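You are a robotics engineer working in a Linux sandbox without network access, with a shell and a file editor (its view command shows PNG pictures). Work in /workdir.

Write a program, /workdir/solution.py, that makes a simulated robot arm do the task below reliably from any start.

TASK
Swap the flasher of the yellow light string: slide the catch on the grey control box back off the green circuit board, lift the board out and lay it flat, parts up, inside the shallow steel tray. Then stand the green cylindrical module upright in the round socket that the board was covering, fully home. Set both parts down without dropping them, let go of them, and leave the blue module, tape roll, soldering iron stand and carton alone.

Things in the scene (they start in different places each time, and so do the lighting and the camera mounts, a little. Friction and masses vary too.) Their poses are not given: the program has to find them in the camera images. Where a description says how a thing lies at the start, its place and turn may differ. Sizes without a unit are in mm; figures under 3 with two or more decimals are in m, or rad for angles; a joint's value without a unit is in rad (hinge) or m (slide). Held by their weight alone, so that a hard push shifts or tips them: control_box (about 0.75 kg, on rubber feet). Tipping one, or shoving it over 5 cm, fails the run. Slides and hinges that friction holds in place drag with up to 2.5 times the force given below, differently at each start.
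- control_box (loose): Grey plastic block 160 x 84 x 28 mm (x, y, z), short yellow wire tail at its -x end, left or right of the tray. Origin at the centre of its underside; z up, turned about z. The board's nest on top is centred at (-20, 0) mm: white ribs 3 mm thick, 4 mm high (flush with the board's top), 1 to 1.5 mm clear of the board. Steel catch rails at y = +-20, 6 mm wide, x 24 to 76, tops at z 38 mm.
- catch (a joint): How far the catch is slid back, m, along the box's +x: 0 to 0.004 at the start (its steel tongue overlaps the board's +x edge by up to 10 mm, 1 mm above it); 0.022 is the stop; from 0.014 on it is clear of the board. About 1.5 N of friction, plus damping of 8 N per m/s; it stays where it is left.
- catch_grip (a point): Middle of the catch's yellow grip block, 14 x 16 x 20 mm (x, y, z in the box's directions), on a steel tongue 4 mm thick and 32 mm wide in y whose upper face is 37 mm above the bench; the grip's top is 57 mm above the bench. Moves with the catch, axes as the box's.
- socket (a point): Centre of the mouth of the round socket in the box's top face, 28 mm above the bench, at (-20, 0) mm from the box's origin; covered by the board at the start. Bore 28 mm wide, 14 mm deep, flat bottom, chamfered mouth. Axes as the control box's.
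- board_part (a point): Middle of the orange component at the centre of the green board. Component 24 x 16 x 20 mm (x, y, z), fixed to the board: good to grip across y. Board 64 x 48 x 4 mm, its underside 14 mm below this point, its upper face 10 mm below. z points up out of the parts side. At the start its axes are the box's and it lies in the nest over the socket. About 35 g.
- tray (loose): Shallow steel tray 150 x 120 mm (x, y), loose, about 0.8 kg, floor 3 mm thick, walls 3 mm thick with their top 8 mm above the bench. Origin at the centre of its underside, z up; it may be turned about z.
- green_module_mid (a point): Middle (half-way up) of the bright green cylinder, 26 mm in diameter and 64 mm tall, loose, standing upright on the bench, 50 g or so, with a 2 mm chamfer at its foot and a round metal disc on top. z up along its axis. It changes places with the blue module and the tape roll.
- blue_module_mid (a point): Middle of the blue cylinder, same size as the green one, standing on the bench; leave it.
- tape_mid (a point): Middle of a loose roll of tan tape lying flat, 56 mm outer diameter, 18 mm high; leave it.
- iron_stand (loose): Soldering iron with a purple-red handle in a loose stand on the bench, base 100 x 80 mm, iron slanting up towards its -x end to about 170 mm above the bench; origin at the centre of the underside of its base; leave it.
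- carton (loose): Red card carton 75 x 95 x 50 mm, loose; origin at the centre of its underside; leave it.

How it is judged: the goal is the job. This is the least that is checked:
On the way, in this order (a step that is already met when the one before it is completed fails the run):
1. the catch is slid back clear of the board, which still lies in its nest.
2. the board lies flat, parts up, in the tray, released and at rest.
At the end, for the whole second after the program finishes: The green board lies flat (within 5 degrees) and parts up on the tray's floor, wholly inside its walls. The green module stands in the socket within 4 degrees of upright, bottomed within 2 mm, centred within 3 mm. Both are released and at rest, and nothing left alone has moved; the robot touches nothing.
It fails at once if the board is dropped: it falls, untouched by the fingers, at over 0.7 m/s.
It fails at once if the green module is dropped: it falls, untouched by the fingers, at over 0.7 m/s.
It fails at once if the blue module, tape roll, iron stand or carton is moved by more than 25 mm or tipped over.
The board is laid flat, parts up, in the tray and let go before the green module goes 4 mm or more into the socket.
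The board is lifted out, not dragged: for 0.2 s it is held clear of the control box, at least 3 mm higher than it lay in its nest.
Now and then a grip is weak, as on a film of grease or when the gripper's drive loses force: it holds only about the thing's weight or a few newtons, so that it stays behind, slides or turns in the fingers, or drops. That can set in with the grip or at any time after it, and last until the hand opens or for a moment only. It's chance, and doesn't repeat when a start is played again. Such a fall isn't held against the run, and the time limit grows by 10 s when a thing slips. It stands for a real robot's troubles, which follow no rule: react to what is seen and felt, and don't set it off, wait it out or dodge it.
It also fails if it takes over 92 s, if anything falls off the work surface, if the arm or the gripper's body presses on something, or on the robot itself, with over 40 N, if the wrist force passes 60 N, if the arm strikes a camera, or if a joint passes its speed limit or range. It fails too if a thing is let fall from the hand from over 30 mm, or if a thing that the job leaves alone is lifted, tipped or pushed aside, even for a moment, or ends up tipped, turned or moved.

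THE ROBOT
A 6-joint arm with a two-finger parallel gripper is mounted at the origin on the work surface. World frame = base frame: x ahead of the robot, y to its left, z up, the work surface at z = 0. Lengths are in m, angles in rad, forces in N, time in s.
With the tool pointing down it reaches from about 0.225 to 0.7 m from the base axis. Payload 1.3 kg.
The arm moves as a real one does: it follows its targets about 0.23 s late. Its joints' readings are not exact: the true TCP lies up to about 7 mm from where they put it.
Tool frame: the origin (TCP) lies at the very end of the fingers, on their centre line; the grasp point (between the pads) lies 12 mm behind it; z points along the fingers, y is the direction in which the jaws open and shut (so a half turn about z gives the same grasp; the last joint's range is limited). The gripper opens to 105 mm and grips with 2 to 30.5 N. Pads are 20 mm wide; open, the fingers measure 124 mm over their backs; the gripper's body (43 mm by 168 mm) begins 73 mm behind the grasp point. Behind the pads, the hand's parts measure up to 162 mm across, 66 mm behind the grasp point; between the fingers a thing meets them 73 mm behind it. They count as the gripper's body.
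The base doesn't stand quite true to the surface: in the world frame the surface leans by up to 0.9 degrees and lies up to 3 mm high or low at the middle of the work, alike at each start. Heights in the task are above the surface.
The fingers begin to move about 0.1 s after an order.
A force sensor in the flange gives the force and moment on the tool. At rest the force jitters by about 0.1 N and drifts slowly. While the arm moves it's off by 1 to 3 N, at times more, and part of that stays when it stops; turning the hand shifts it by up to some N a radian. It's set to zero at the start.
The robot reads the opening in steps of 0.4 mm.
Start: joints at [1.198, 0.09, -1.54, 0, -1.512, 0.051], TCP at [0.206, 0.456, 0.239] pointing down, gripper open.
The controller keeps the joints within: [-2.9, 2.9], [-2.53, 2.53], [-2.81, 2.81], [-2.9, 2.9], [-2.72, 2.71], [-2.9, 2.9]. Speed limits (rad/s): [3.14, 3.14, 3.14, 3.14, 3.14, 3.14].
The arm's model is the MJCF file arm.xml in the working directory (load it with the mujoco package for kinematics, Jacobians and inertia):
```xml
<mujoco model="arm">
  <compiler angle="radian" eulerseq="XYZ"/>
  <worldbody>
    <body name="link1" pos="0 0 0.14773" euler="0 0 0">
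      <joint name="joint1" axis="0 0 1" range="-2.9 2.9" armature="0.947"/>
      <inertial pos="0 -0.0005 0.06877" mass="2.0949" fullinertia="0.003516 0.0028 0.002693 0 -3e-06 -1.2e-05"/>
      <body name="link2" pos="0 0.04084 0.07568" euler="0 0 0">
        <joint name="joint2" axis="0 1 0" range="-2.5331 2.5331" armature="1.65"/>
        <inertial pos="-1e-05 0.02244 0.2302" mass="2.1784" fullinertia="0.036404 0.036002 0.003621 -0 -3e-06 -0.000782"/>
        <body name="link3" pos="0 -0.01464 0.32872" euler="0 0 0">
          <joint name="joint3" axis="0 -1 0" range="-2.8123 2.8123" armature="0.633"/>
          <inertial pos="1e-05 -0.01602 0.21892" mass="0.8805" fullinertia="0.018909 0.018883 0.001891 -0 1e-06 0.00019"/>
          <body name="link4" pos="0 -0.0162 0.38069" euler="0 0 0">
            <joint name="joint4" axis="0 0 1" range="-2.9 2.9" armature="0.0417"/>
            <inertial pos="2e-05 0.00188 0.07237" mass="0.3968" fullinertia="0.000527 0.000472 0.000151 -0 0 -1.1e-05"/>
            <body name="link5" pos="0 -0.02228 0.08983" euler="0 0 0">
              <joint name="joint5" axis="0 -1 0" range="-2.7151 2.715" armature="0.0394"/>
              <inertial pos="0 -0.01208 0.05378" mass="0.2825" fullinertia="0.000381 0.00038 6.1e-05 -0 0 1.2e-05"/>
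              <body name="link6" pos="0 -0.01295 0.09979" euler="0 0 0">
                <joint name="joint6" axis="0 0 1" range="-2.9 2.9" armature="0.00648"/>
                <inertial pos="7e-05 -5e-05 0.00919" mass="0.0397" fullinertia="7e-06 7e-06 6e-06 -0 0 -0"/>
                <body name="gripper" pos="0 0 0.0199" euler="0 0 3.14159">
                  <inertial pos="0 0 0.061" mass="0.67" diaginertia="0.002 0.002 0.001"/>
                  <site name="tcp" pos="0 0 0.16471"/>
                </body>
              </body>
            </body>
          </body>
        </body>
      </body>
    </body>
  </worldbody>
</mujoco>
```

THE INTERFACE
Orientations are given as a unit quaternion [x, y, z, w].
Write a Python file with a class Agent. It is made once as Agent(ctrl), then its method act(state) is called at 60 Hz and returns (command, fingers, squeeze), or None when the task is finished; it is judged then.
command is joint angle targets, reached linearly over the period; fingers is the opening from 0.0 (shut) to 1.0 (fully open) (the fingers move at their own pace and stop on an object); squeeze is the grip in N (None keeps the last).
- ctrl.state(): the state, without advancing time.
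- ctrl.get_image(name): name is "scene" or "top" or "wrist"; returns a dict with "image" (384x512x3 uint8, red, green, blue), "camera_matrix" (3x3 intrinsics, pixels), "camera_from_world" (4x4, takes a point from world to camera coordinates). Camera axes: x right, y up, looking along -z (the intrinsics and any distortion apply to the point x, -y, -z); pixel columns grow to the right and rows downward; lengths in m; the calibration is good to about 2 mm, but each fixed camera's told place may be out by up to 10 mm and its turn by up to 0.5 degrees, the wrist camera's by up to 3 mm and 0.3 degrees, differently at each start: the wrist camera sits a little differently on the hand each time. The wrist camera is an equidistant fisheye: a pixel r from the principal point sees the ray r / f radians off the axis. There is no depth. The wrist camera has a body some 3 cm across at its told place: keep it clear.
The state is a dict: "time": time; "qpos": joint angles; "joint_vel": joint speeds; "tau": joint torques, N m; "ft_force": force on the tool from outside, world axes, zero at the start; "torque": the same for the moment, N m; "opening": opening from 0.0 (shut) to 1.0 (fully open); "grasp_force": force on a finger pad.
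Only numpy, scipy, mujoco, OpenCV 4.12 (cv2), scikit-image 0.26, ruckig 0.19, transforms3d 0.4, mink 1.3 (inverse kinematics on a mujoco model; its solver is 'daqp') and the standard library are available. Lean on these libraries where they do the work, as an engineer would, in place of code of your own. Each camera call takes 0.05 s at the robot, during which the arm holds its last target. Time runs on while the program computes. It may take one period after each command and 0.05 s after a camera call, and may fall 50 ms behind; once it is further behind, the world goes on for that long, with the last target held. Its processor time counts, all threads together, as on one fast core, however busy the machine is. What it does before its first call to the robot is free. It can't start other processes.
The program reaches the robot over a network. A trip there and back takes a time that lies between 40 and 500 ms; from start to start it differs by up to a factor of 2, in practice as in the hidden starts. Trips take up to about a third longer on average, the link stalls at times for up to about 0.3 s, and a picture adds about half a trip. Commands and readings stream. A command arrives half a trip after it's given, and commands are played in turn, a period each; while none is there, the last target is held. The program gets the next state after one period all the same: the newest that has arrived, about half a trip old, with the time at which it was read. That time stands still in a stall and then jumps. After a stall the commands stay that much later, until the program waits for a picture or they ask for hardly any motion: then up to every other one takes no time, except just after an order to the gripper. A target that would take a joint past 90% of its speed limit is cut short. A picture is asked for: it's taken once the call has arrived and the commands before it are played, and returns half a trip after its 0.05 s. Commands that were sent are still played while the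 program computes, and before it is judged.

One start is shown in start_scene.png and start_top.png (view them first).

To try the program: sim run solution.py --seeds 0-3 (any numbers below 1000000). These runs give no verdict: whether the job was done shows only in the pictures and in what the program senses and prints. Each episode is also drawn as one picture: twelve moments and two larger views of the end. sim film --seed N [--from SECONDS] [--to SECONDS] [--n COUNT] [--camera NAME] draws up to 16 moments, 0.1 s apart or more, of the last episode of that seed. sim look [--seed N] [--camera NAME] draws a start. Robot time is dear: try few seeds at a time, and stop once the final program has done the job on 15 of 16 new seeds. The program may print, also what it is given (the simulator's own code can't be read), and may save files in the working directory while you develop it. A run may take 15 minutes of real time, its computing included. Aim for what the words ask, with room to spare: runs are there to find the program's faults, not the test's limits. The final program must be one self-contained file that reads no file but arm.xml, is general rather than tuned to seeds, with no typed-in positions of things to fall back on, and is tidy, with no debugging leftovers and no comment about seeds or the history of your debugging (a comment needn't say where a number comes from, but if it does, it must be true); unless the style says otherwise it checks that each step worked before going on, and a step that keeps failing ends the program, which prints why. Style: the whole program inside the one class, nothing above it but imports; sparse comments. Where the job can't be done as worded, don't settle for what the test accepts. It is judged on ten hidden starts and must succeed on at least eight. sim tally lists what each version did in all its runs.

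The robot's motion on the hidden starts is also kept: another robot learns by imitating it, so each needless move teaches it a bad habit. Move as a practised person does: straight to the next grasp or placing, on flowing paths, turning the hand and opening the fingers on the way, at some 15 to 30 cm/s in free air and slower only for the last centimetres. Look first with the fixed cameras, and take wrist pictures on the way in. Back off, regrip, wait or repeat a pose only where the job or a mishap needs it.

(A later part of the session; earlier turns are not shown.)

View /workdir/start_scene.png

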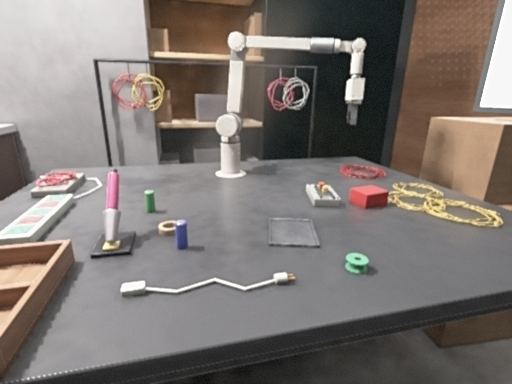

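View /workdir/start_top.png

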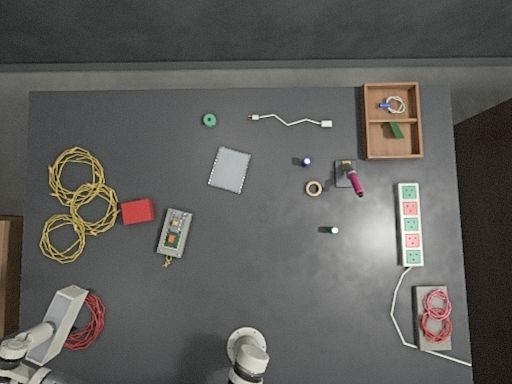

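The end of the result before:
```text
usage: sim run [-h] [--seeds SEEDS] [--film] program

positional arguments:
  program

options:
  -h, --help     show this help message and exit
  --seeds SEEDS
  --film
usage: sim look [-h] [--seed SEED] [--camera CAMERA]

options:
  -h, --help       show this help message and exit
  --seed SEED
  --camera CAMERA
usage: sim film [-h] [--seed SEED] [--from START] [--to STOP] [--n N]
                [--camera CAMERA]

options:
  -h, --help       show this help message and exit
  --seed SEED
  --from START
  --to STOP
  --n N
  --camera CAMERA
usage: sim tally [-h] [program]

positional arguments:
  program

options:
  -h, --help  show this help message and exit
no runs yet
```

```bash
cd /workdir; for s in 0 1 2; do sim look --seed $s --camera top; done; sim look --seed 0 --camera wrist; sim look --seed 0; ls -la pics
```

```text
picture: /workdir/pics/look_1.png
picture: /workdir/pics/look_2.png
picture: /workdir/pics/look_3.png
picture: /workdir/pics/look_4.png
picture: /workdir/pics/look_5.png
total 1384
drwxr-xr-x 2 agent agent   4096 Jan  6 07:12 .
drwxr-xr-x 3 agent agent   4096 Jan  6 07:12 ..
-rw-r--r-- 1 agent agent 292955 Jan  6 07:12 look_1.png
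-rw-r--r-- 1 agent agent 290912 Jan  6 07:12 look_2.png
-rw-r--r-- 1 agent agent 286025 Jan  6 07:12 look_3.png
-rw-r--r-- 1 agent agent 268067 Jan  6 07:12 look_4.png
-rw-r--r-- 1 agent agent 258661 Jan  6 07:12 look_5.png
```

```bash
cd /workdir; mkdir -p data; cat > grab.py <<'E'
import pickle,time,os,numpy as np
class Agent:
    def __init__(s,ctrl):
        s.c=ctrl
    def act(s,st):
        d={'st':st}
        for n in ('top','scene','wrist'):
            d[n]=s.c.get_image(n); print(n,s.c.state()['time'])
        k=len(os.listdir('data'))
        pickle.dump(d,open('data/g_%d.pkl'%int(time.time()*1000),'wb'))
        np.set_printoptions(precision=4,suppress=True)
        print(st)
        for n in ('top','scene','wrist'): print({k:v for k,v in d[n].items() if k!='image'})
        return None
E
time sim run grab.py --seeds 0-1; ls data pics
```

View /workdir/pics/look_4.png

View /workdir/pics/look_2.png

```text
seed 0: ran (1.63 s)
  peaks (forces smoothed over 0.04 s; joint_speed as a share of its limit): {'wrist_N': 0.02, 'joint_speed': 0.0}
  printed:
    top 0.0917
    scene 0.2083
    wrist 0.3167
    {'time': 0.0, 'qpos': array([ 1.1975,  0.0909, -1.5419,  0.0001, -1.5115,  0.0505]), 'joint_vel': array([ 0.0008, -0.0008, -0.0016, -0.0011, -0.0024, -0.0006]), 'tau': array([  0.0363, -11.8146,   8.2547,  -0.3617,  -0.0068,   0.0125]), 'ft_force': array([0., 0., 0.]), 'torque': array([-0.0001, -0.0008,  0.0005]), 'grasp_force': 0.0, 'opening': 1.0001903674090995}
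    {'camera_matrix': array([[328.3497,   0.    , 254.0112],
           [  0.    , 328.3497, 191.1635],
           [  0.    ,   0.    ,   1.    ]]), 'camera_from_world': array([[-0.0102, -0.9999, -0.0079, -0.0245],
           [ 0.9952, -0.0109,  0.0968, -0.5505],
           [-0.0968, -0.0069,  0.9953, -1.1463],
           [ 0.    ,  0.    ,  0.    ,  1.    ]])}
    {'camera_matrix': array([[291.899 ,   0.    , 252.501 ],
           [  0.    , 291.899 , 191.7715],
           [  0.    ,   0.    ,   1.    ]]), 'camera_from_world': array([[ 0.2728,  0.9619,  0.0176, -0.1295],
           [-0.3684,  0.0875,  0.9256,  0.1468],
           [ 0.8887, -0.259 ,  0.3782, -1.3079],
           [ 0.    ,  0.    ,  0.    ,  1.    ]])}
    {'camera_matrix': array([[325.1768,   0.    , 251.1578],
           [  0.    , 325.1768, 190.5795],
           [  0.    ,   0.    ,   1.    ]]), 'camera_from_world': array([[ 0.9111, -0.4123,  0.    ,  0.0213],
           [ 0.3934,  0.8694, -0.299 , -0.4378],
           [ 0.1232,  0.2724,  0.9543, -0.5371],
           [ 0.    ,  0.    ,  0.    ,  1.    ]])}
seed 1: ran (1.63 s)
  peaks (forces smoothed over 0.04 s; joint_speed as a share of its limit): {'wrist_N': 0.02, 'joint_speed': 0.0}
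  printed:
    top 0.0917
    scene 0.2083
    wrist 0.3167
    {'time': 0.0, 'qpos': array([ 1.1975,  0.0909, -1.5419,  0.0001, -1.5115,  0.0505]), 'joint_vel': array([-0.0005,  0.0001, -0.0013, -0.0004,  0.0012,  0.001 ]), 'tau': array([  0.043 , -11.8554,   8.2701,  -0.3571,   0.0276,   0.029 ]), 'ft_force': array([0., 0., 0.]), 'torque': array([0.0097, 0.0065, 0.0037]), 'grasp_force': 0.0, 'opening': 1.0001903674090995}
    {'camera_matrix': array([[328.3497,   0.    , 254.0112],
           [  0.    , 328.3497, 191.1635],
           [  0.    ,   0.    ,   1.    ]]), 'camera_from_world': array([[-0.0199, -0.9997, -0.0151,  0.    ],
           [ 0.9941, -0.0214,  0.1064, -0.5412],
           [-0.1067, -0.0129,  0.9942, -1.161 ],
           [ 0.    ,  0.    ,  0.    ,  1.    ]])}
    {'camera_matrix': array([[291.899 ,   0.    , 252.501 ],
           [  0.    , 291.899 , 191.7715],
           [  0.    ,   0.    ,   1.    ]]), 'camera_from_world': array([[ 0.3055,  0.952 ,  0.0212, -0.1556],
           [-0.3308,  0.0853,  0.9398,  0.1372],
           [ 0.8929, -0.2941,  0.341 , -1.3032],
           [ 0.    ,  0.    ,  0.    ,  1.    ]])}
    {'camera_matrix': array([[325.1768,   0.    , 251.1578],
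           [  0.    , 325.1768, 190.5795],
           [  0.    ,   0.    ,   1.    ]]), 'camera_from_world': array([[ 0.9111, -0.4123,  0.    ,  0.0213],
           [ 0.3934,  0.8694, -0.299 , -0.4378],
           [ 0.1232,  0.2724,  0.9543, -0.5371],
           [ 0.    ,  0.    ,  0.    ,  1.    ]])}
2 run
data:
g_1799219589994.pkl
g_1799219590084.pkl

pics:
look_1.png
look_2.png
look_3.png
look_4.png
look_5.png

real	0m2.955s
user	0m0.018s
sys	0m0.012s
```

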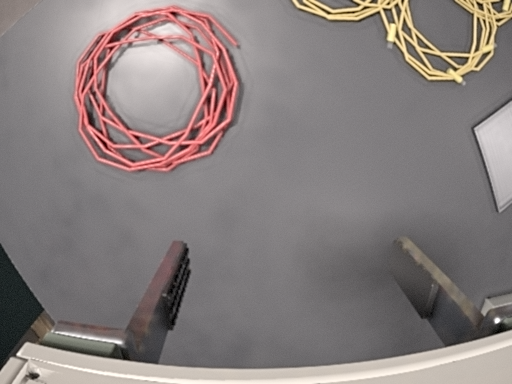

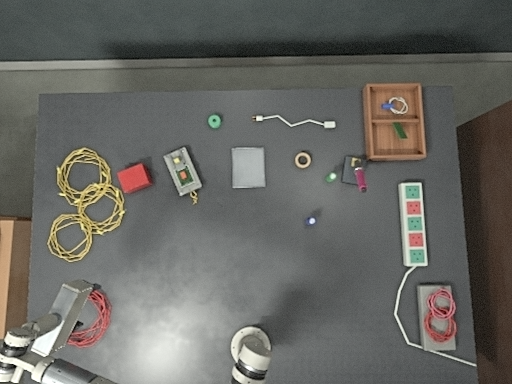

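```bash
cd /workdir; sed -i '/print(st)/d;/for k,v in/d' grab.py; sim run grab.py --seeds 2-23 | grep -E "seed|wrist 0" | paste - - ; cat > mont.py <<'E'
import pickle,glob,cv2,numpy as np
fs=sorted(glob.glob('data/g_*.pkl'))
D=[pickle.load(open(f,'rb')) for f in fs]
for k in range(2):
    ims=[cv2.resize(d['top']['image'][100:310,100:400],None,fx=1.7,fy=1.7,interpolation=cv2.INTER_CUBIC) for d in D[k*12:k*12+12]]
    M=np.vstack([np.hstack(ims[i*3:i*3+3]) for i in range(4)])
    cv2.imwrite(f'm{k}.png',M[...,::-1])
E
python mont.py
```

View /workdir/m0.png

View /workdir/m1.png

```text
seed 2: ran (1.67 s)	    wrist 0.3417
seed 3: ran (1.63 s)	    wrist 0.3167
seed 4: ran (1.63 s)	    wrist 0.3167
seed 5: ran (1.63 s)	    wrist 0.3167
seed 6: ran (1.72 s)	    wrist 0.3917
seed 7: ran (1.71 s)	    wrist 0.3833
seed 8: ran (1.63 s)	    wrist 0.3167
seed 9: ran (1.63 s)	    wrist 0.3167
seed 10: ran (1.68 s)	    wrist 0.3583
seed 11: ran (1.63 s)	    wrist 0.3167
seed 12: ran (1.7 s)	    wrist 0.375
seed 13: ran (1.72 s)	    wrist 0.3833
seed 14: ran (1.63 s)	    wrist 0.3167
seed 15: ran (1.67 s)	    wrist 0.3417
seed 16: ran (1.63 s)	    wrist 0.3167
seed 17: ran (1.63 s)	    wrist 0.3167
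seed 18: ran (1.65 s)	    wrist 0.3333
seed 19: ran (1.63 s)	    wrist 0.3167
seed 20: ran (1.64 s)	    wrist 0.325
seed 21: ran (1.65 s)	    wrist 0.3333
seed 22: ran (1.67 s)	    wrist 0.3417
seed 23: ran (1.63 s)	    wrist 0.3167
```

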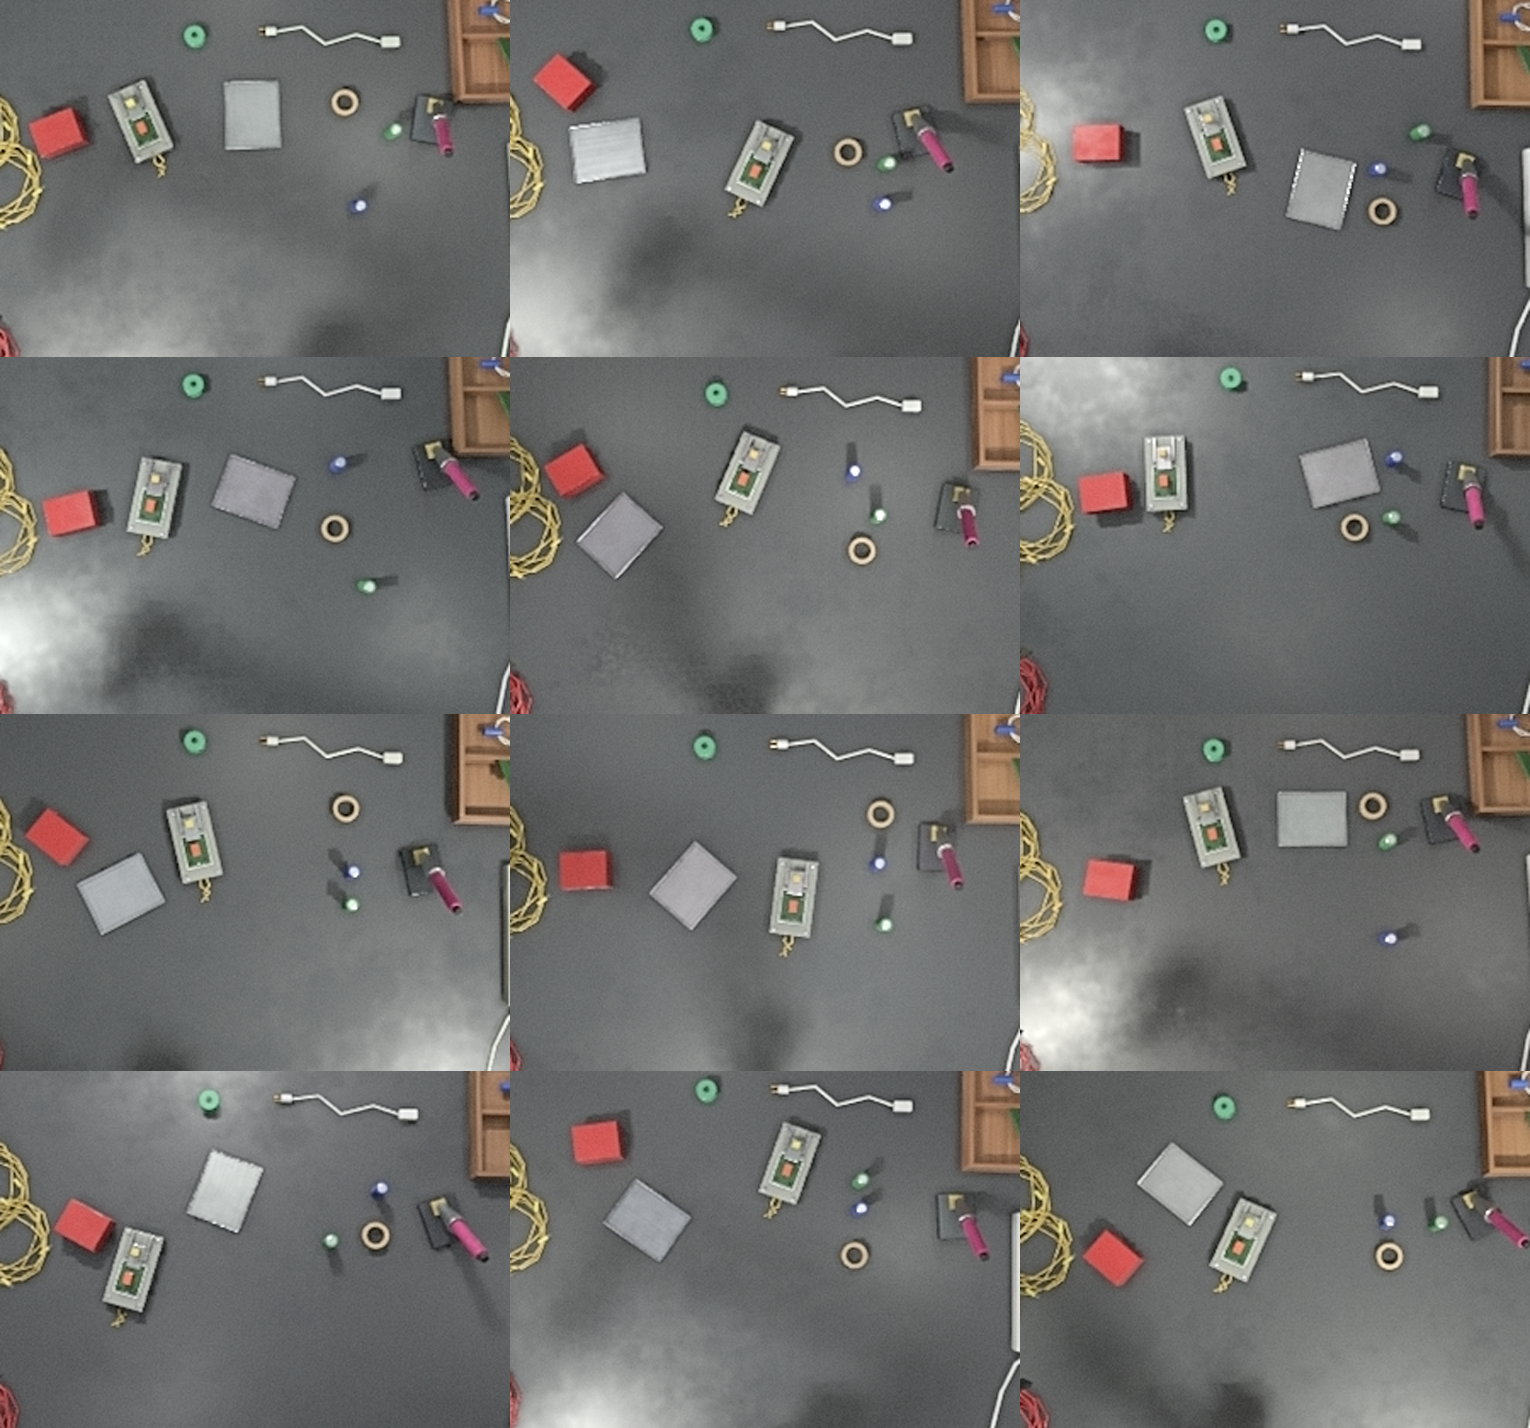

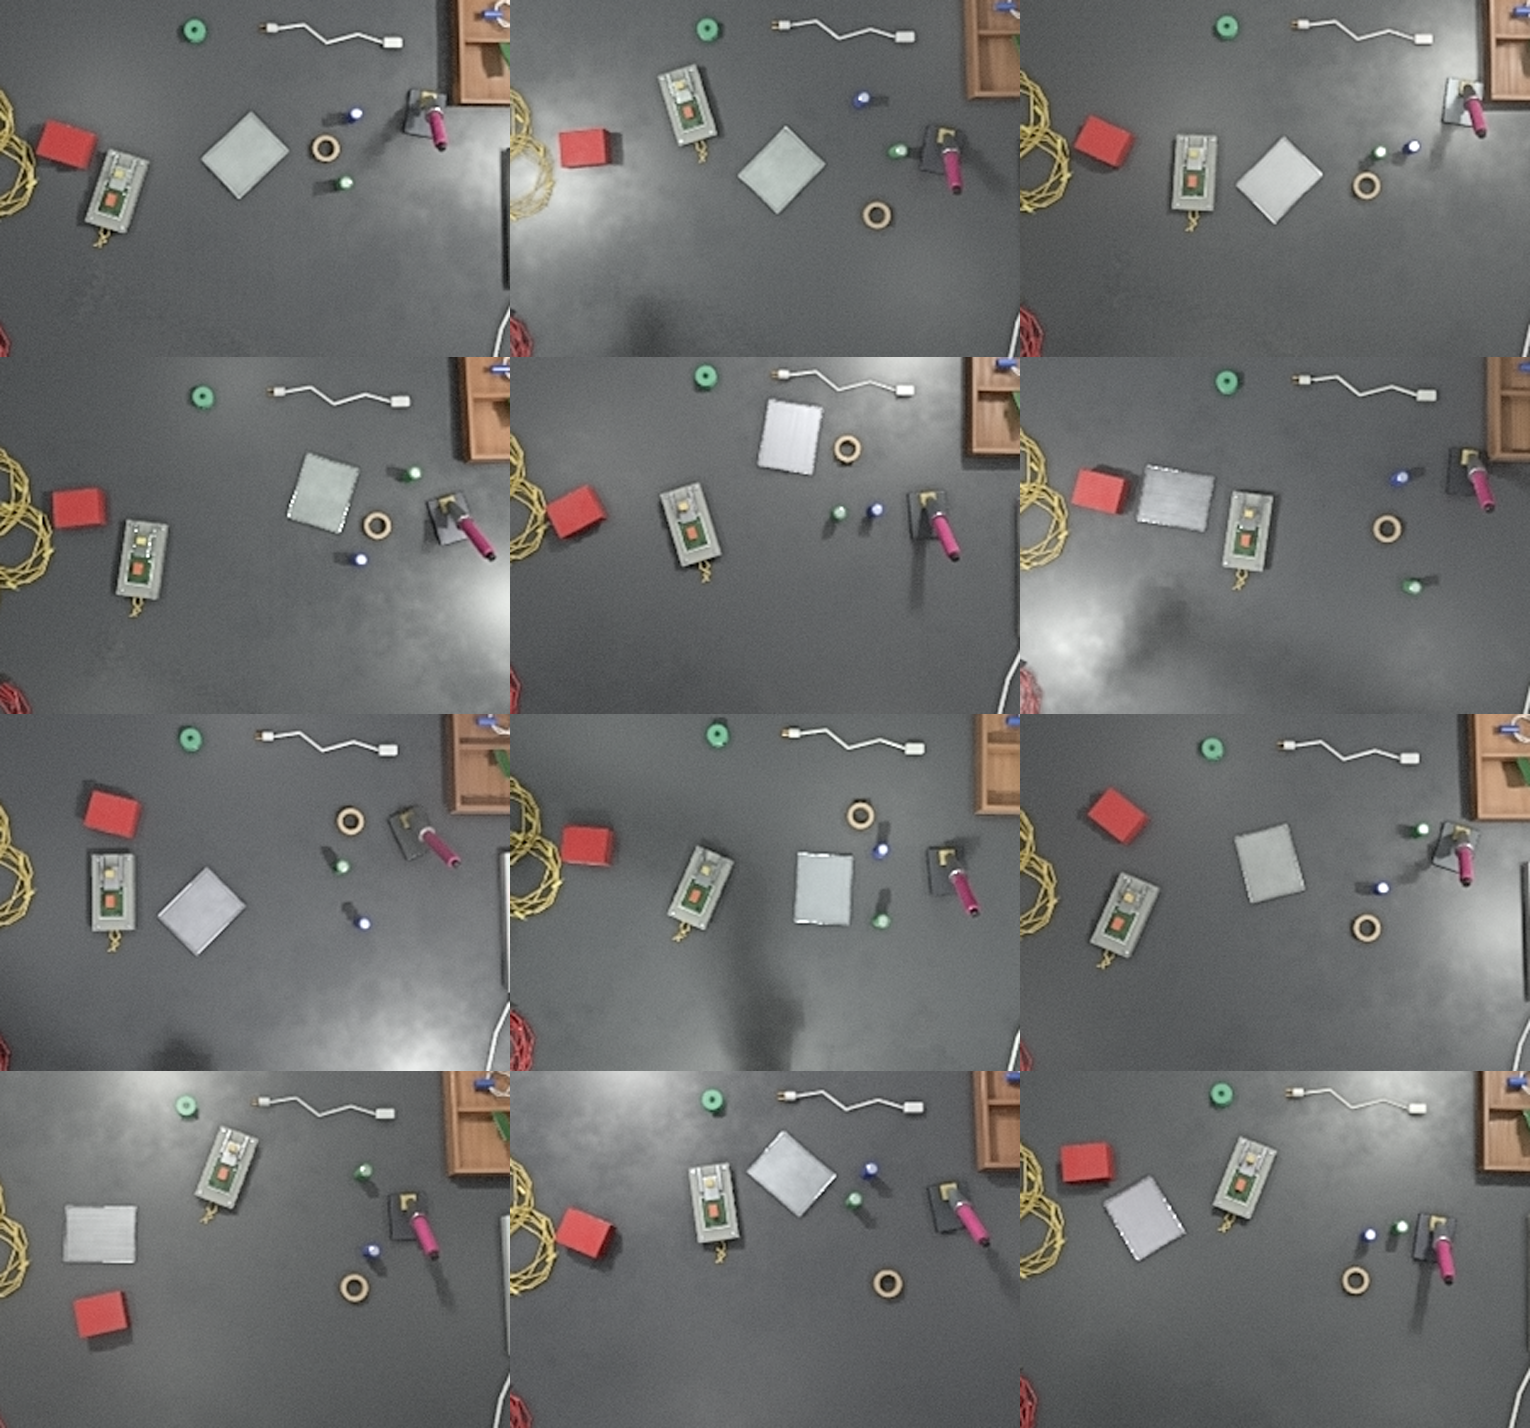

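```bash
cd /workdir; cat > t1.py <<'E'
import pickle,glob,cv2,numpy as np,mujoco
np.set_printoptions(precision=4,suppress=True)
m=mujoco.MjModel.from_xml_path('arm.xml');d=mujoco.MjData(m)
fs=sorted(glob.glob('data/g_*.pkl'))
D=[pickle.load(open(f,'rb')) for f in fs]
for x in D[:4]:
    d.qpos[:]=x['st']['qpos'];mujoco.mj_kinematics(m,d)
    T=np.eye(4);T[:3,:3]=d.site_xmat[0].reshape(3,3);T[:3,3]=d.site_xpos[0]
    print(T);print(np.linalg.inv(T)@np.linalg.inv(x['wrist']['camera_from_world']))
    print(np.linalg.inv(x['top']['camera_from_world'])[:3,3],np.linalg.inv(x['scene']['camera_from_world'])[:3,3],x['wrist']['camera_matrix'].ravel())
ims=[x['wrist']['image'] for x in D[:6]]
cv2.imwrite('m0.png',np.vstack([np.hstack(ims[:3]),np.hstack(ims[3:])])[...,::-1])
ims=[cv2.resize(x['scene']['image'][140:290,60:440],None,fx=2,fy=2,interpolation=cv2.INTER_CUBIC) for x in D[:8]]
cv2.imwrite('m1.png',np.vstack([np.hstack(ims[i*2:i*2+2]) for i in range(4)])[...,::-1])
E
python t1.py
```

View /workdir/m0.png

View /workdir/m1.png

```text
[[ 0.4112  0.9115 -0.0011  0.2053]
 [ 0.9115 -0.4112 -0.0025  0.4552]
 [-0.0027  0.     -1.      0.2372]
 [ 0.      0.      0.      1.    ]]
[[-0.0011  0.9551  0.2964  0.0787]
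 [ 1.      0.0011  0.0003 -0.0206]
 [-0.      0.2964 -0.9551 -0.1446]
 [ 0.      0.      0.      1.    ]]
[ 0.4141 -0.0265  1.2119] [ 1.2565 -0.2469  0.3187] [325.1768   0.     251.1578   0.     325.1768 190.5795   0.       0.
   1.    ]
[[ 0.4112  0.9115 -0.0011  0.2053]
 [ 0.9115 -0.4112 -0.0025  0.4552]
 [-0.0027  0.     -1.      0.2372]
 [ 0.      0.      0.      1.    ]]
[[-0.0011  0.9551  0.2964  0.0787]
 [ 1.      0.0011  0.0003 -0.0206]
 [-0.      0.2964 -0.9551 -0.1446]
 [ 0.      0.      0.      1.    ]]
[ 0.4366 -0.0384  1.194 ] [ 1.2518 -0.227   0.3611] [325.1768   0.     251.1578   0.     325.1768 190.5795   0.       0.
   1.    ]
[[ 0.4112  0.9115 -0.0011  0.2053]
 [ 0.9115 -0.4112 -0.0025  0.4552]
 [-0.0027  0.     -1.      0.2372]
 [ 0.      0.      0.      1.    ]]
[[-0.0011  0.9551  0.2964  0.0787]
 [ 1.      0.0011  0.0003 -0.0206]
 [-0.      0.2964 -0.9551 -0.1446]
 [ 0.      0.      0.      1.    ]]
[ 0.429  -0.0116  1.2218] [ 1.2699 -0.2175  0.3431] [325.1768   0.     251.1578   0.     325.1768 190.5795   0.       0.
   1.    ]
[[ 0.4112  0.9115 -0.0011  0.2053]
 [ 0.9115 -0.4112 -0.0025  0.4552]
 [-0.0027  0.     -1.      0.2372]
 [ 0.      0.      0.      1.    ]]
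[[-0.0011  0.9551  0.2964  0.0787]
 [ 1.      0.0011  0.0003 -0.0206]
 [-0.      0.2964 -0.9551 -0.1446]
 [ 0.      0.      0.      1.    ]]
[ 0.4261 -0.0159  1.2025] [ 1.2601 -0.2365  0.3453] [325.1768   0.     251.1578   0.     325.1768 190.5795   0.       0.
   1.    ]
```

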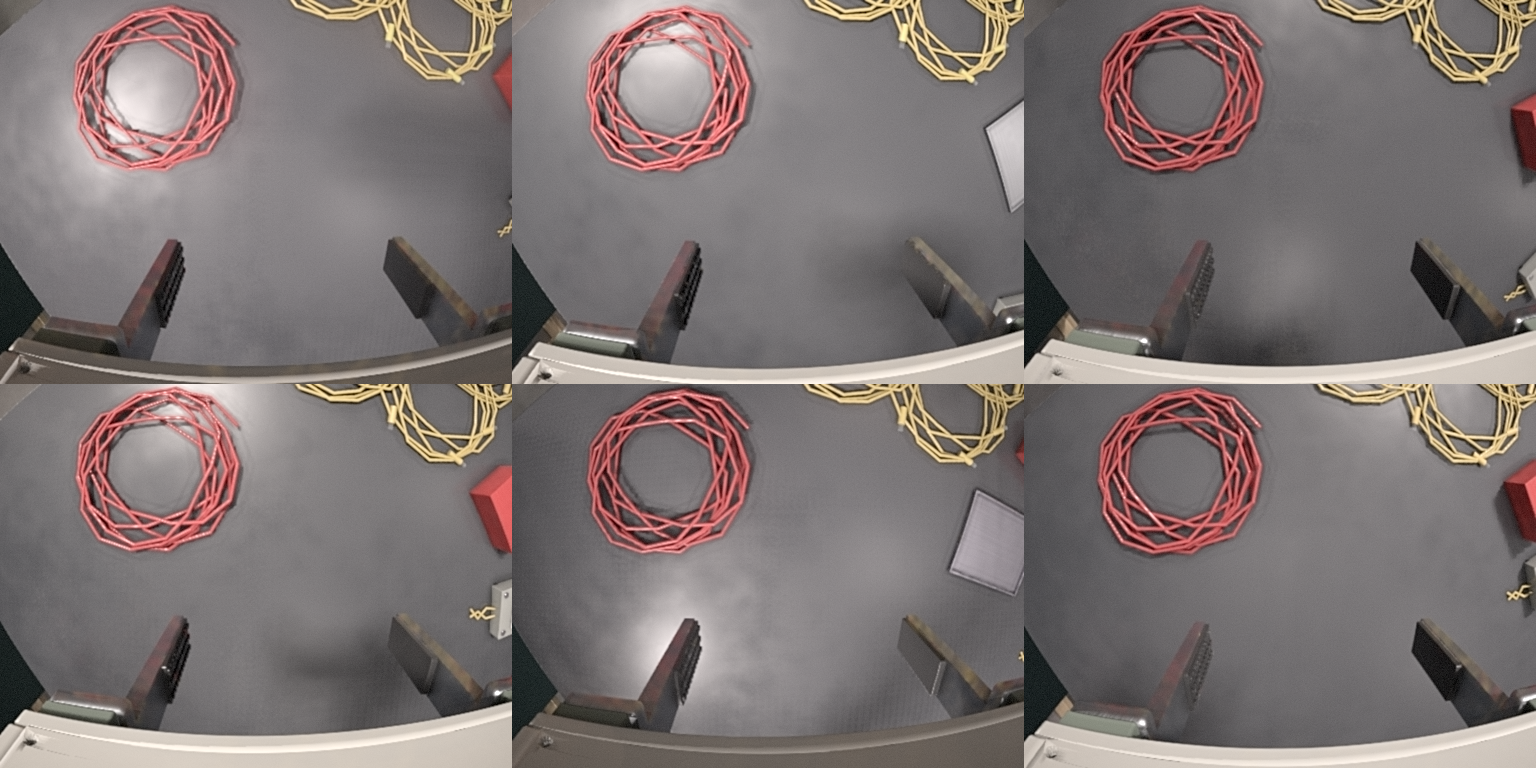

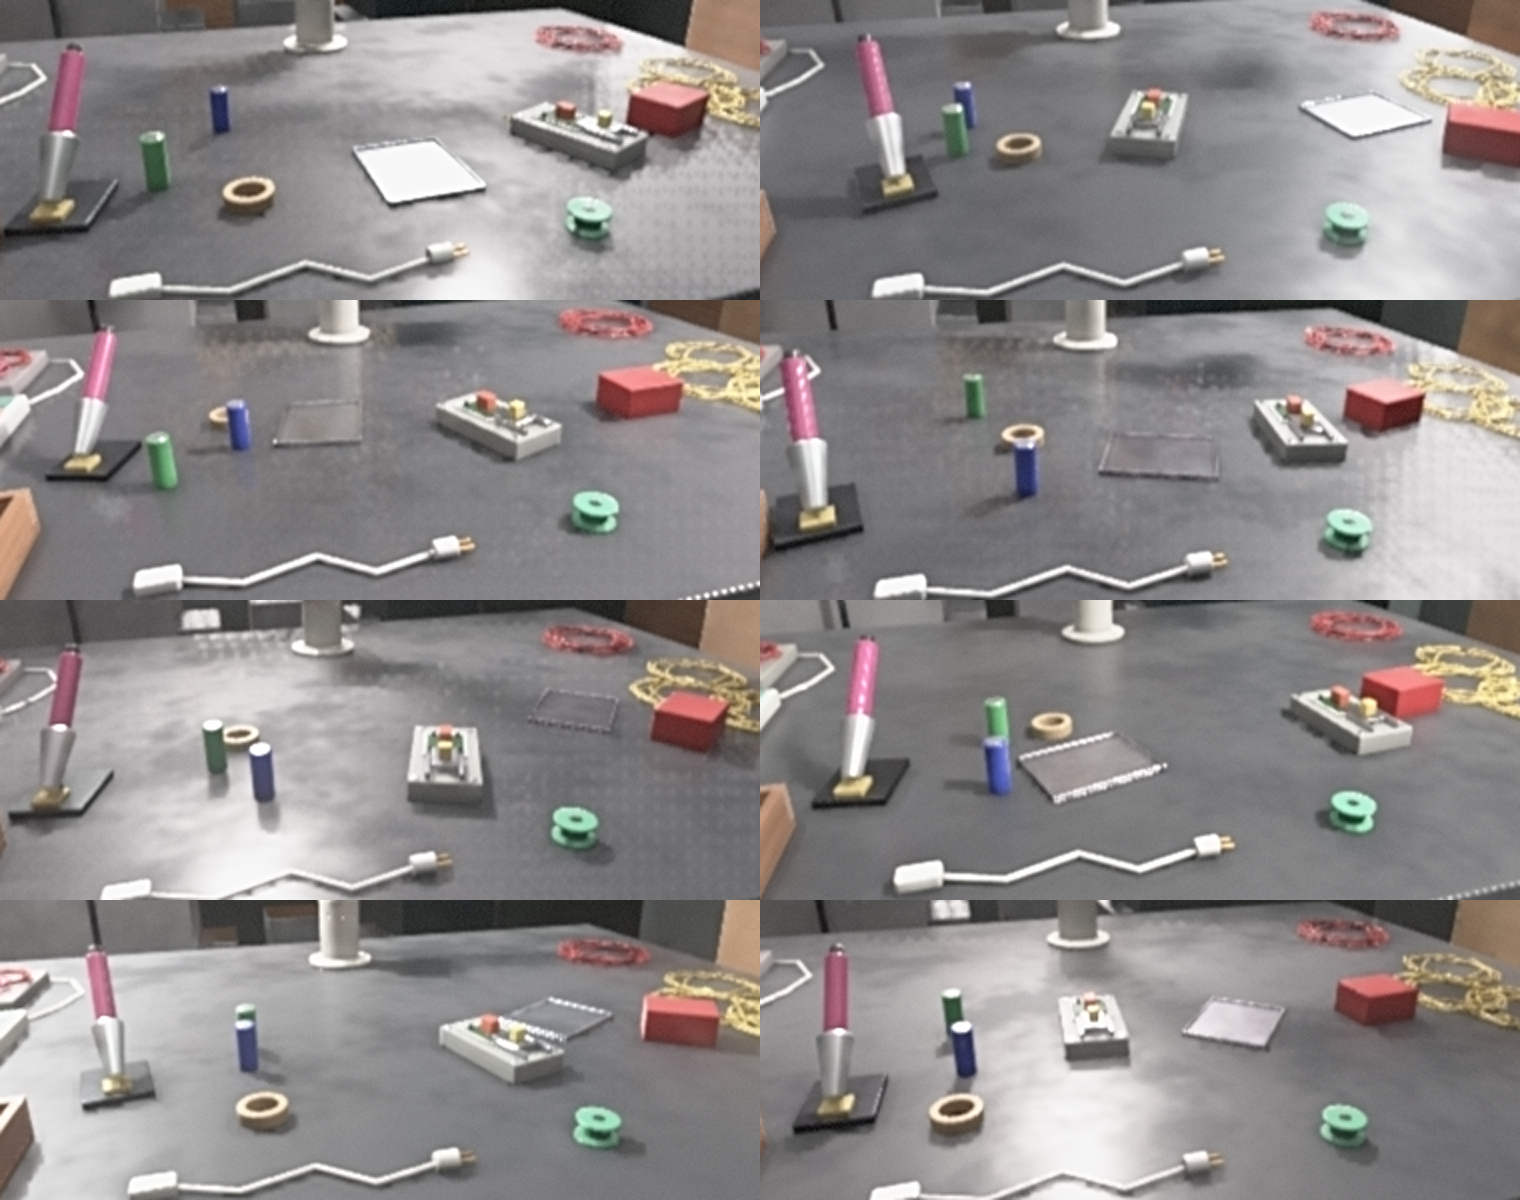

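```bash
cd /workdir; cat > t2.py <<'E'
import pickle,glob,cv2,numpy as np
fs=sorted(glob.glob('data/g_*.pkl'))
D=[pickle.load(open(f,'rb')) for f in fs]
ims=[cv2.resize(D[i]['top']['image'][130:260,120:400],None,fx=5,fy=5,interpolation=cv2.INTER_NEAREST) for i in (5,13)]
cv2.imwrite('m0.png',np.vstack(ims)[...,::-1])
ims=[]
for d in D[:24:2]:
    im=d['top']['image'][100:310,100:400];h=cv2.cvtColor(im,cv2.COLOR_RGB2HSV)
    lab=cv2.cvtColor(im,cv2.COLOR_RGB2LAB).astype(float);c=np.hypot(lab[...,1]-128,lab[...,2]-128)
    h[...,2]=np.clip(c*10,0,255);h[...,1]=255
    ims.append(cv2.resize(cv2.cvtColor(h,cv2.COLOR_HSV2RGB),None,fx=1.7,fy=1.7,interpolation=cv2.INTER_NEAREST))
cv2.imwrite('m1.png',np.vstack([np.hstack(ims[i*3:i*3+3]) for i in range(4)])[...,::-1])
E
python t2.py
```

View /workdir/m0.png

View /workdir/m1.png

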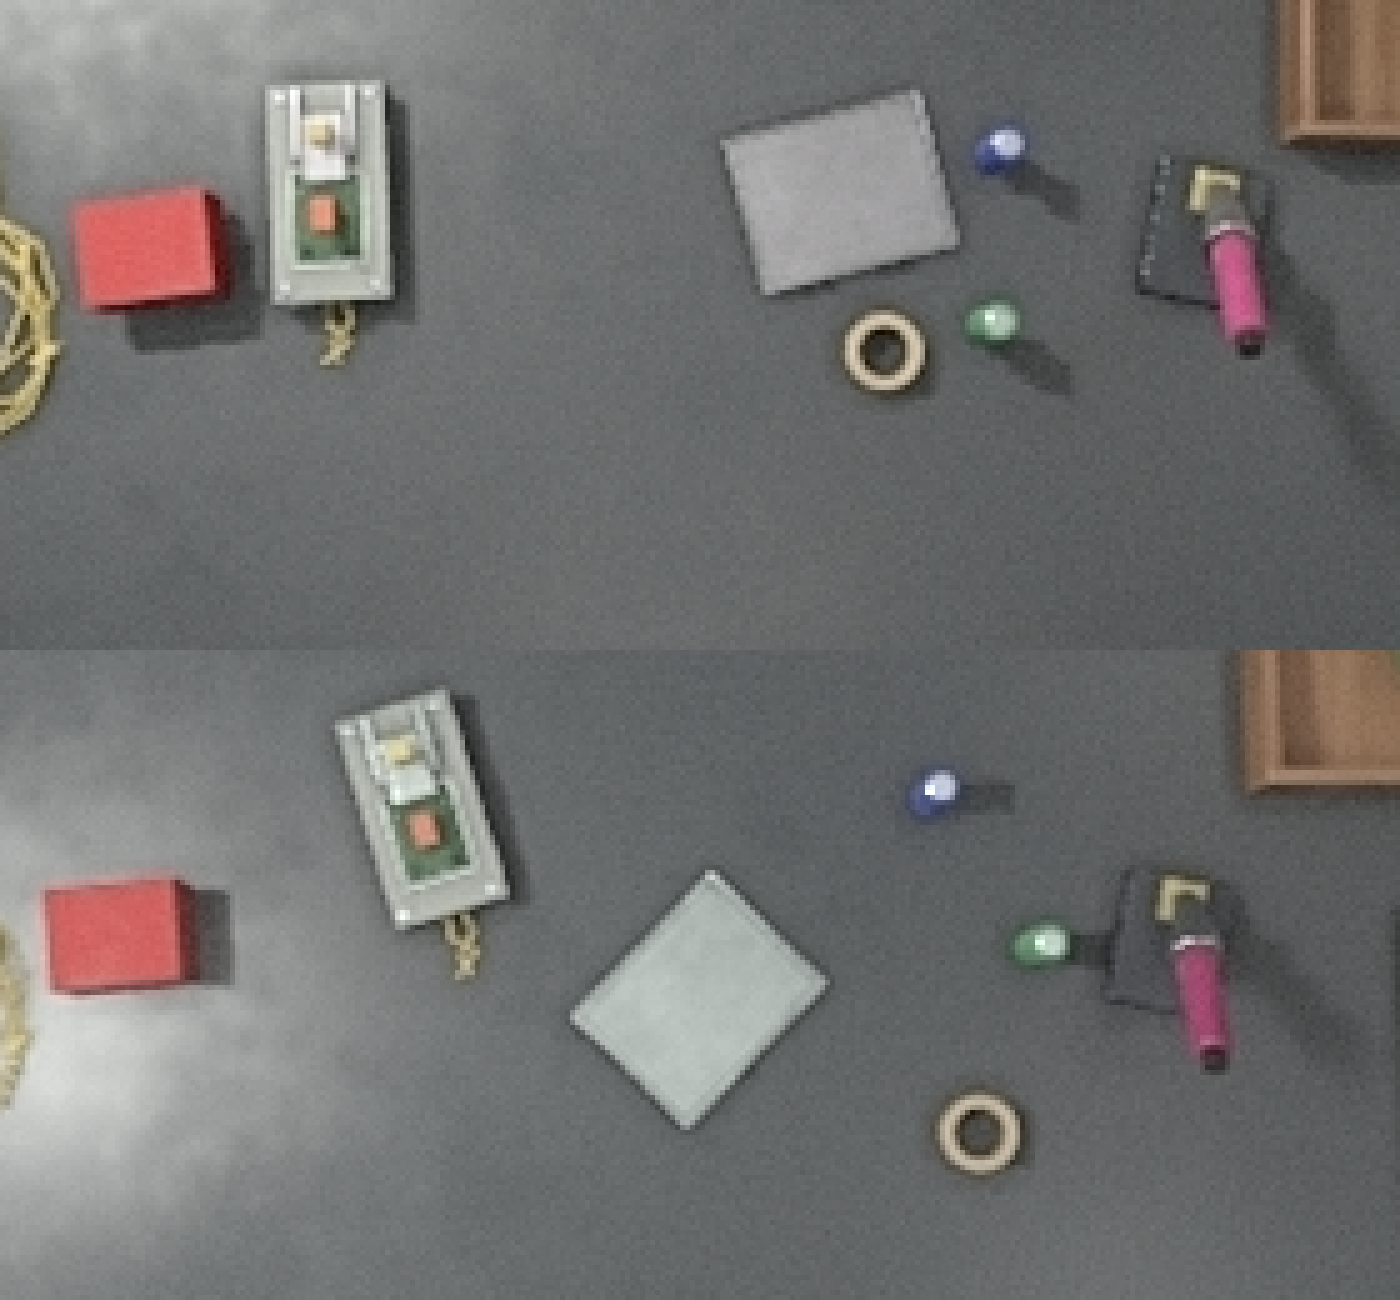

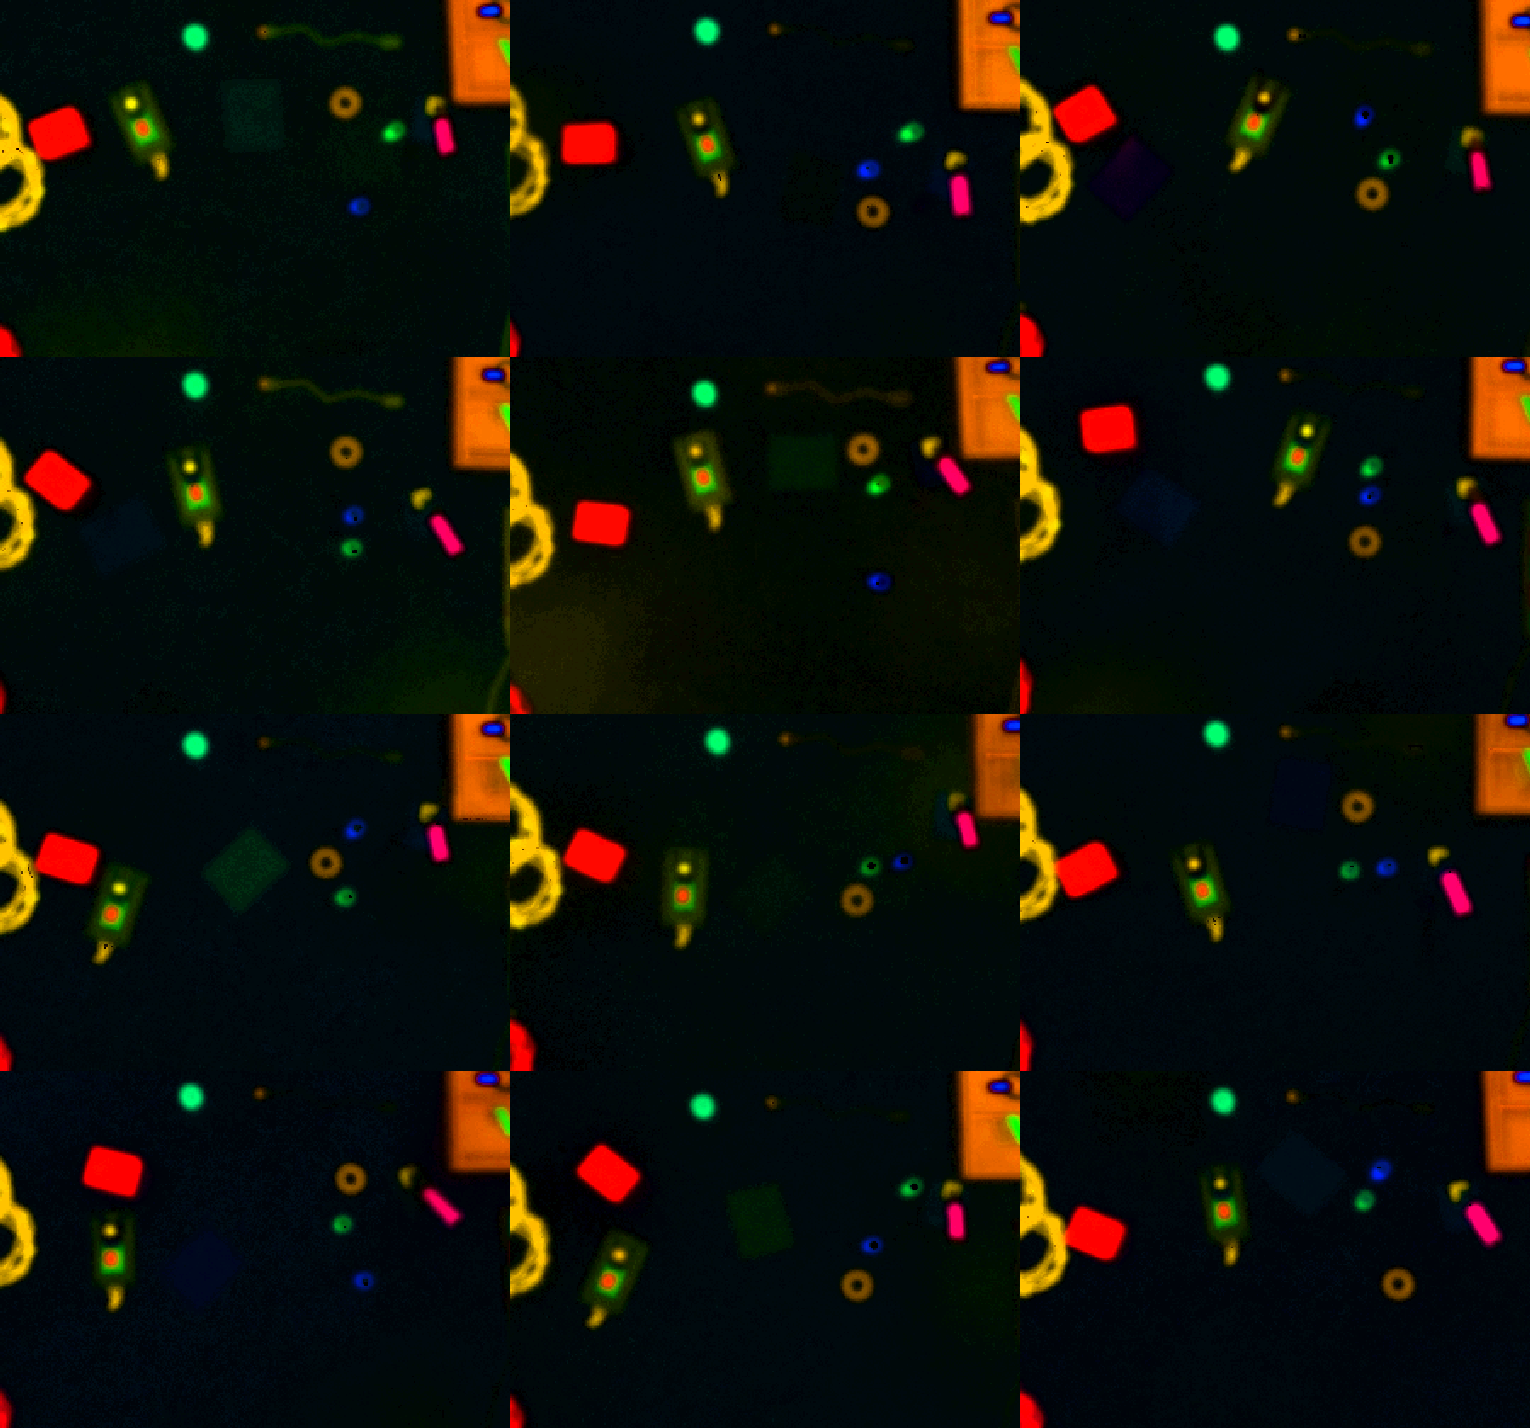

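```bash
cd /workdir; cat > t3.py <<'E'
import pickle,glob,cv2,numpy as np
np.set_printoptions(precision=3,suppress=True,linewidth=200)
fs=sorted(glob.glob('data/g_*.pkl'))
D=[pickle.load(open(f,'rb')) for f in fs]
def back(p,uv,z):
    K=p['camera_matrix'];T=np.linalg.inv(p['camera_from_world'])
    r=T[:3,:3]@np.array([(uv[0]-K[0,2])/K[0,0],-(uv[1]-K[1,2])/K[1,1],-1]);return T[:3,3]+r*(z-T[2,3])/r[2]
from scipy import ndimage as N
for d in D[:24:3]:
    p=d['top'];lab=cv2.cvtColor(p['image'].astype(np.float32)/255,cv2.COLOR_RGB2LAB)
    c=np.hypot(lab[...,1],lab[...,2]);h=np.degrees(np.arctan2(lab[...,2],lab[...,1]))%360
    print()
    for nm,lo,hi in (('red',15,62),('tan',62,82),('yel',82,110),('grn',125,175),('blu',260,310),('pink',335,375)):
        m=(c>9)&((h-lo)%360<hi-lo);l,n=N.label(m)
        for i in range(1,n+1):
            k=l==i
            if k.sum()<5: continue
            v,u=np.nonzero(k);P=back(p,(u.mean(),v.mean()),.04)
            if .22<np.hypot(*P[:2])<.8 and P[0]>.2 and -.5<P[1]<.45: print(nm,k.sum(),P[:2],'c %.0f h %.0f L %.0f'%(c[k].max(),np.median(h[k]),lab[...,0][k].mean()))
E
python t3.py
```

```text

red 847 [0.598 0.423] c 57 h 28 L 45
red 24 [0.605 0.244] c 36 h 54 L 65
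tan 22 [ 0.662 -0.423] c 20 h 63 L 37
tan 8 [0.614 0.252] c 22 h 75 L 51
yel 190 [ 0.65  -0.189] c 15 h 87 L 61
yel 35 [0.66  0.269] c 31 h 108 L 76
yel 61 [ 0.642 -0.375] c 19 h 100 L 53
yel 6 [0.621 0.244] c 18 h 96 L 32
yel 96 [0.526 0.206] c 24 h 97 L 50
grn 162 [0.597 0.239] c 19 h 135 L 51
grn 102 [ 0.585 -0.287] c 28 h 148 L 61
blu 62 [ 0.43  -0.207] c 20 h 282 L 48
pink 199 [ 0.574 -0.394] c 39 h 357 L 41

red 811 [0.541 0.372] c 56 h 26 L 51
red 26 [0.554 0.207] c 35 h 51 L 68
tan 5 [0.554 0.197] c 23 h 66 L 34
yel 82 [ 0.664 -0.388] c 23 h 101 L 50
yel 38 [0.61  0.196] c 24 h 98 L 70
yel 6 [0.57  0.208] c 16 h 98 L 41
yel 8 [0.558 0.194] c 17 h 98 L 32
yel 6 [0.55 0.22] c 17 h 103 L 48
yel 5 [0.539 0.207] c 19 h 87 L 52
yel 164 [ 0.499 -0.178] c 14 h 88 L 64
yel 84 [0.472 0.216] c 21 h 101 L 55
grn 8 [0.574 0.218] c 13 h 133 L 45
grn 108 [0.541 0.201] c 18 h 140 L 50
grn 96 [ 0.379 -0.238] c 25 h 153 L 59
blu 102 [ 0.633 -0.188] c 29 h 282 L 47
pink 252 [ 0.598 -0.445] c 45 h 353 L 41

red 856 [0.601 0.394] c 57 h 28 L 45
red 24 [0.584 0.104] c 35 h 52 L 64
tan 16 [0.589 0.1  ] c 23 h 68 L 47
yel 178 [ 0.679 -0.213] c 14 h 87 L 62
yel 35 [0.638 0.118] c 27 h 106 L 77
yel 7 [0.587 0.115] c 18 h 91 L 28
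yel 5 [0.58 0.09] c 19 h 93 L 44
yel 72 [ 0.584 -0.373] c 19 h 100 L 45
yel 98 [0.501 0.079] c 23 h 98 L 53
grn 151 [0.571 0.096] c 20 h 135 L 53
grn 69 [ 0.474 -0.226] c 17 h 150 L 61
blu 60 [ 0.542 -0.227] c 21 h 281 L 48
pink 232 [ 0.506 -0.428] c 37 h 356 L 36

red 806 [0.532 0.368] c 54 h 27 L 46
red 28 [0.426 0.268] c 36 h 51 L 65
tan 5 [ 0.546 -0.238] c 13 h 81 L 33
tan 12 [0.431 0.275] c 22 h 69 L 57
yel 56 [ 0.597 -0.367] c 19 h 98 L 59
yel 136 [ 0.528 -0.241] c 14 h 84 L 68
yel 46 [0.481 0.258] c 25 h 104 L 69
yel 5 [0.441 0.269] c 15 h 90 L 41
yel 6 [0.425 0.282] c 17 h 95 L 42
yel 6 [0.41  0.266] c 17 h 89 L 28
yel 51 [0.342 0.281] c 20 h 96 L 47
grn 51 [ 0.512 -0.149] c 15 h 154 L 61
grn 10 [0.448 0.278] c 12 h 133 L 45
grn 93 [0.417 0.26 ] c 17 h 140 L 43
blu 94 [ 0.627 -0.25 ] c 24 h 285 L 47
pink 299 [ 0.53  -0.432] c 50 h 353 L 44

red 836 [0.567 0.387] c 55 h 28 L 43
red 32 [0.452 0.292] c 36 h 52 L 60
yel 48 [ 0.672 -0.372] c 16 h 100 L 57
yel 138 [ 0.56  -0.156] c 13 h 86 L 67
yel 24 [0.506 0.276] c 26 h 108 L 76
yel 5 [0.463 0.302] c 15 h 92 L 30
yel 11 [0.455 0.278] c 18 h 97 L 37
yel 6 [0.448 0.307] c 15 h 101 L 28
yel 69 [0.374 0.306] c 21 h 97 L 48
grn 64 [ 0.487 -0.194] c 16 h 150 L 60
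grn 87 [0.441 0.28 ] c 17 h 137 L 42
blu 65 [ 0.629 -0.215] c 24 h 284 L 42
pink 203 [ 0.603 -0.394] c 44 h 354 L 44

red 813 [0.57  0.378] c 53 h 28 L 41
red 28 [0.439 0.251] c 37 h 52 L 59
tan 7 [0.444 0.261] c 20 h 72 L 31
yel 57 [ 0.565 -0.402] c 19 h 99 L 51
yel 150 [ 0.517 -0.256] c 13 h 87 L 66
yel 31 [0.497 0.244] c 29 h 107 L 74
yel 13 [0.431 0.26 ] c 19 h 97 L 32
yel 78 [0.36  0.252] c 21 h 98 L 47
grn 71 [ 0.623 -0.332] c 23 h 150 L 52
grn 117 [0.435 0.242] c 19 h 138 L 42
blu 65 [ 0.446 -0.214] c 20 h 284 L 45
pink 247 [ 0.488 -0.462] c 42 h 355 L 41

red 801 [0.649 0.275] c 55 h 27 L 45
red 29 [0.464 0.277] c 35 h 51 L 63
tan 13 [ 0.639 -0.244] c 14 h 81 L 26
tan 7 [0.475 0.273] c 22 h 68 L 49
yel 139 [ 0.635 -0.232] c 14 h 84 L 69
yel 29 [ 0.642 -0.351] c 13 h 97 L 47
yel 40 [0.523 0.278] c 24 h 100 L 69
yel 13 [0.474 0.285] c 14 h 98 L 29
yel 8 [0.461 0.264] c 19 h 90 L 43
yel 83 [0.382 0.265] c 23 h 97 L 52
grn 63 [ 0.537 -0.212] c 16 h 151 L 63
grn 95 [0.453 0.265] c 18 h 139 L 45
blu 64 [ 0.417 -0.256] c 17 h 284 L 50
pink 223 [ 0.576 -0.429] c 31 h 355 L 39

red 27 [0.676 0.049] c 29 h 53 L 69
red 824 [0.387 0.305] c 51 h 27 L 46
tan 8 [0.688 0.049] c 18 h 71 L 55
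yel 26 [0.731 0.028] c 18 h 97 L 78
yel 75 [ 0.612 -0.338] c 21 h 97 L 54
yel 65 [0.593 0.078] c 18 h 97 L 53
yel 172 [ 0.429 -0.22 ] c 14 h 85 L 61
grn 104 [0.663 0.054] c 17 h 137 L 49
grn 81 [ 0.673 -0.248] c 20 h 147 L 54
blu 89 [ 0.505 -0.259] c 22 h 287 L 46
pink 272 [ 0.537 -0.373] c 49 h 354 L 43
```

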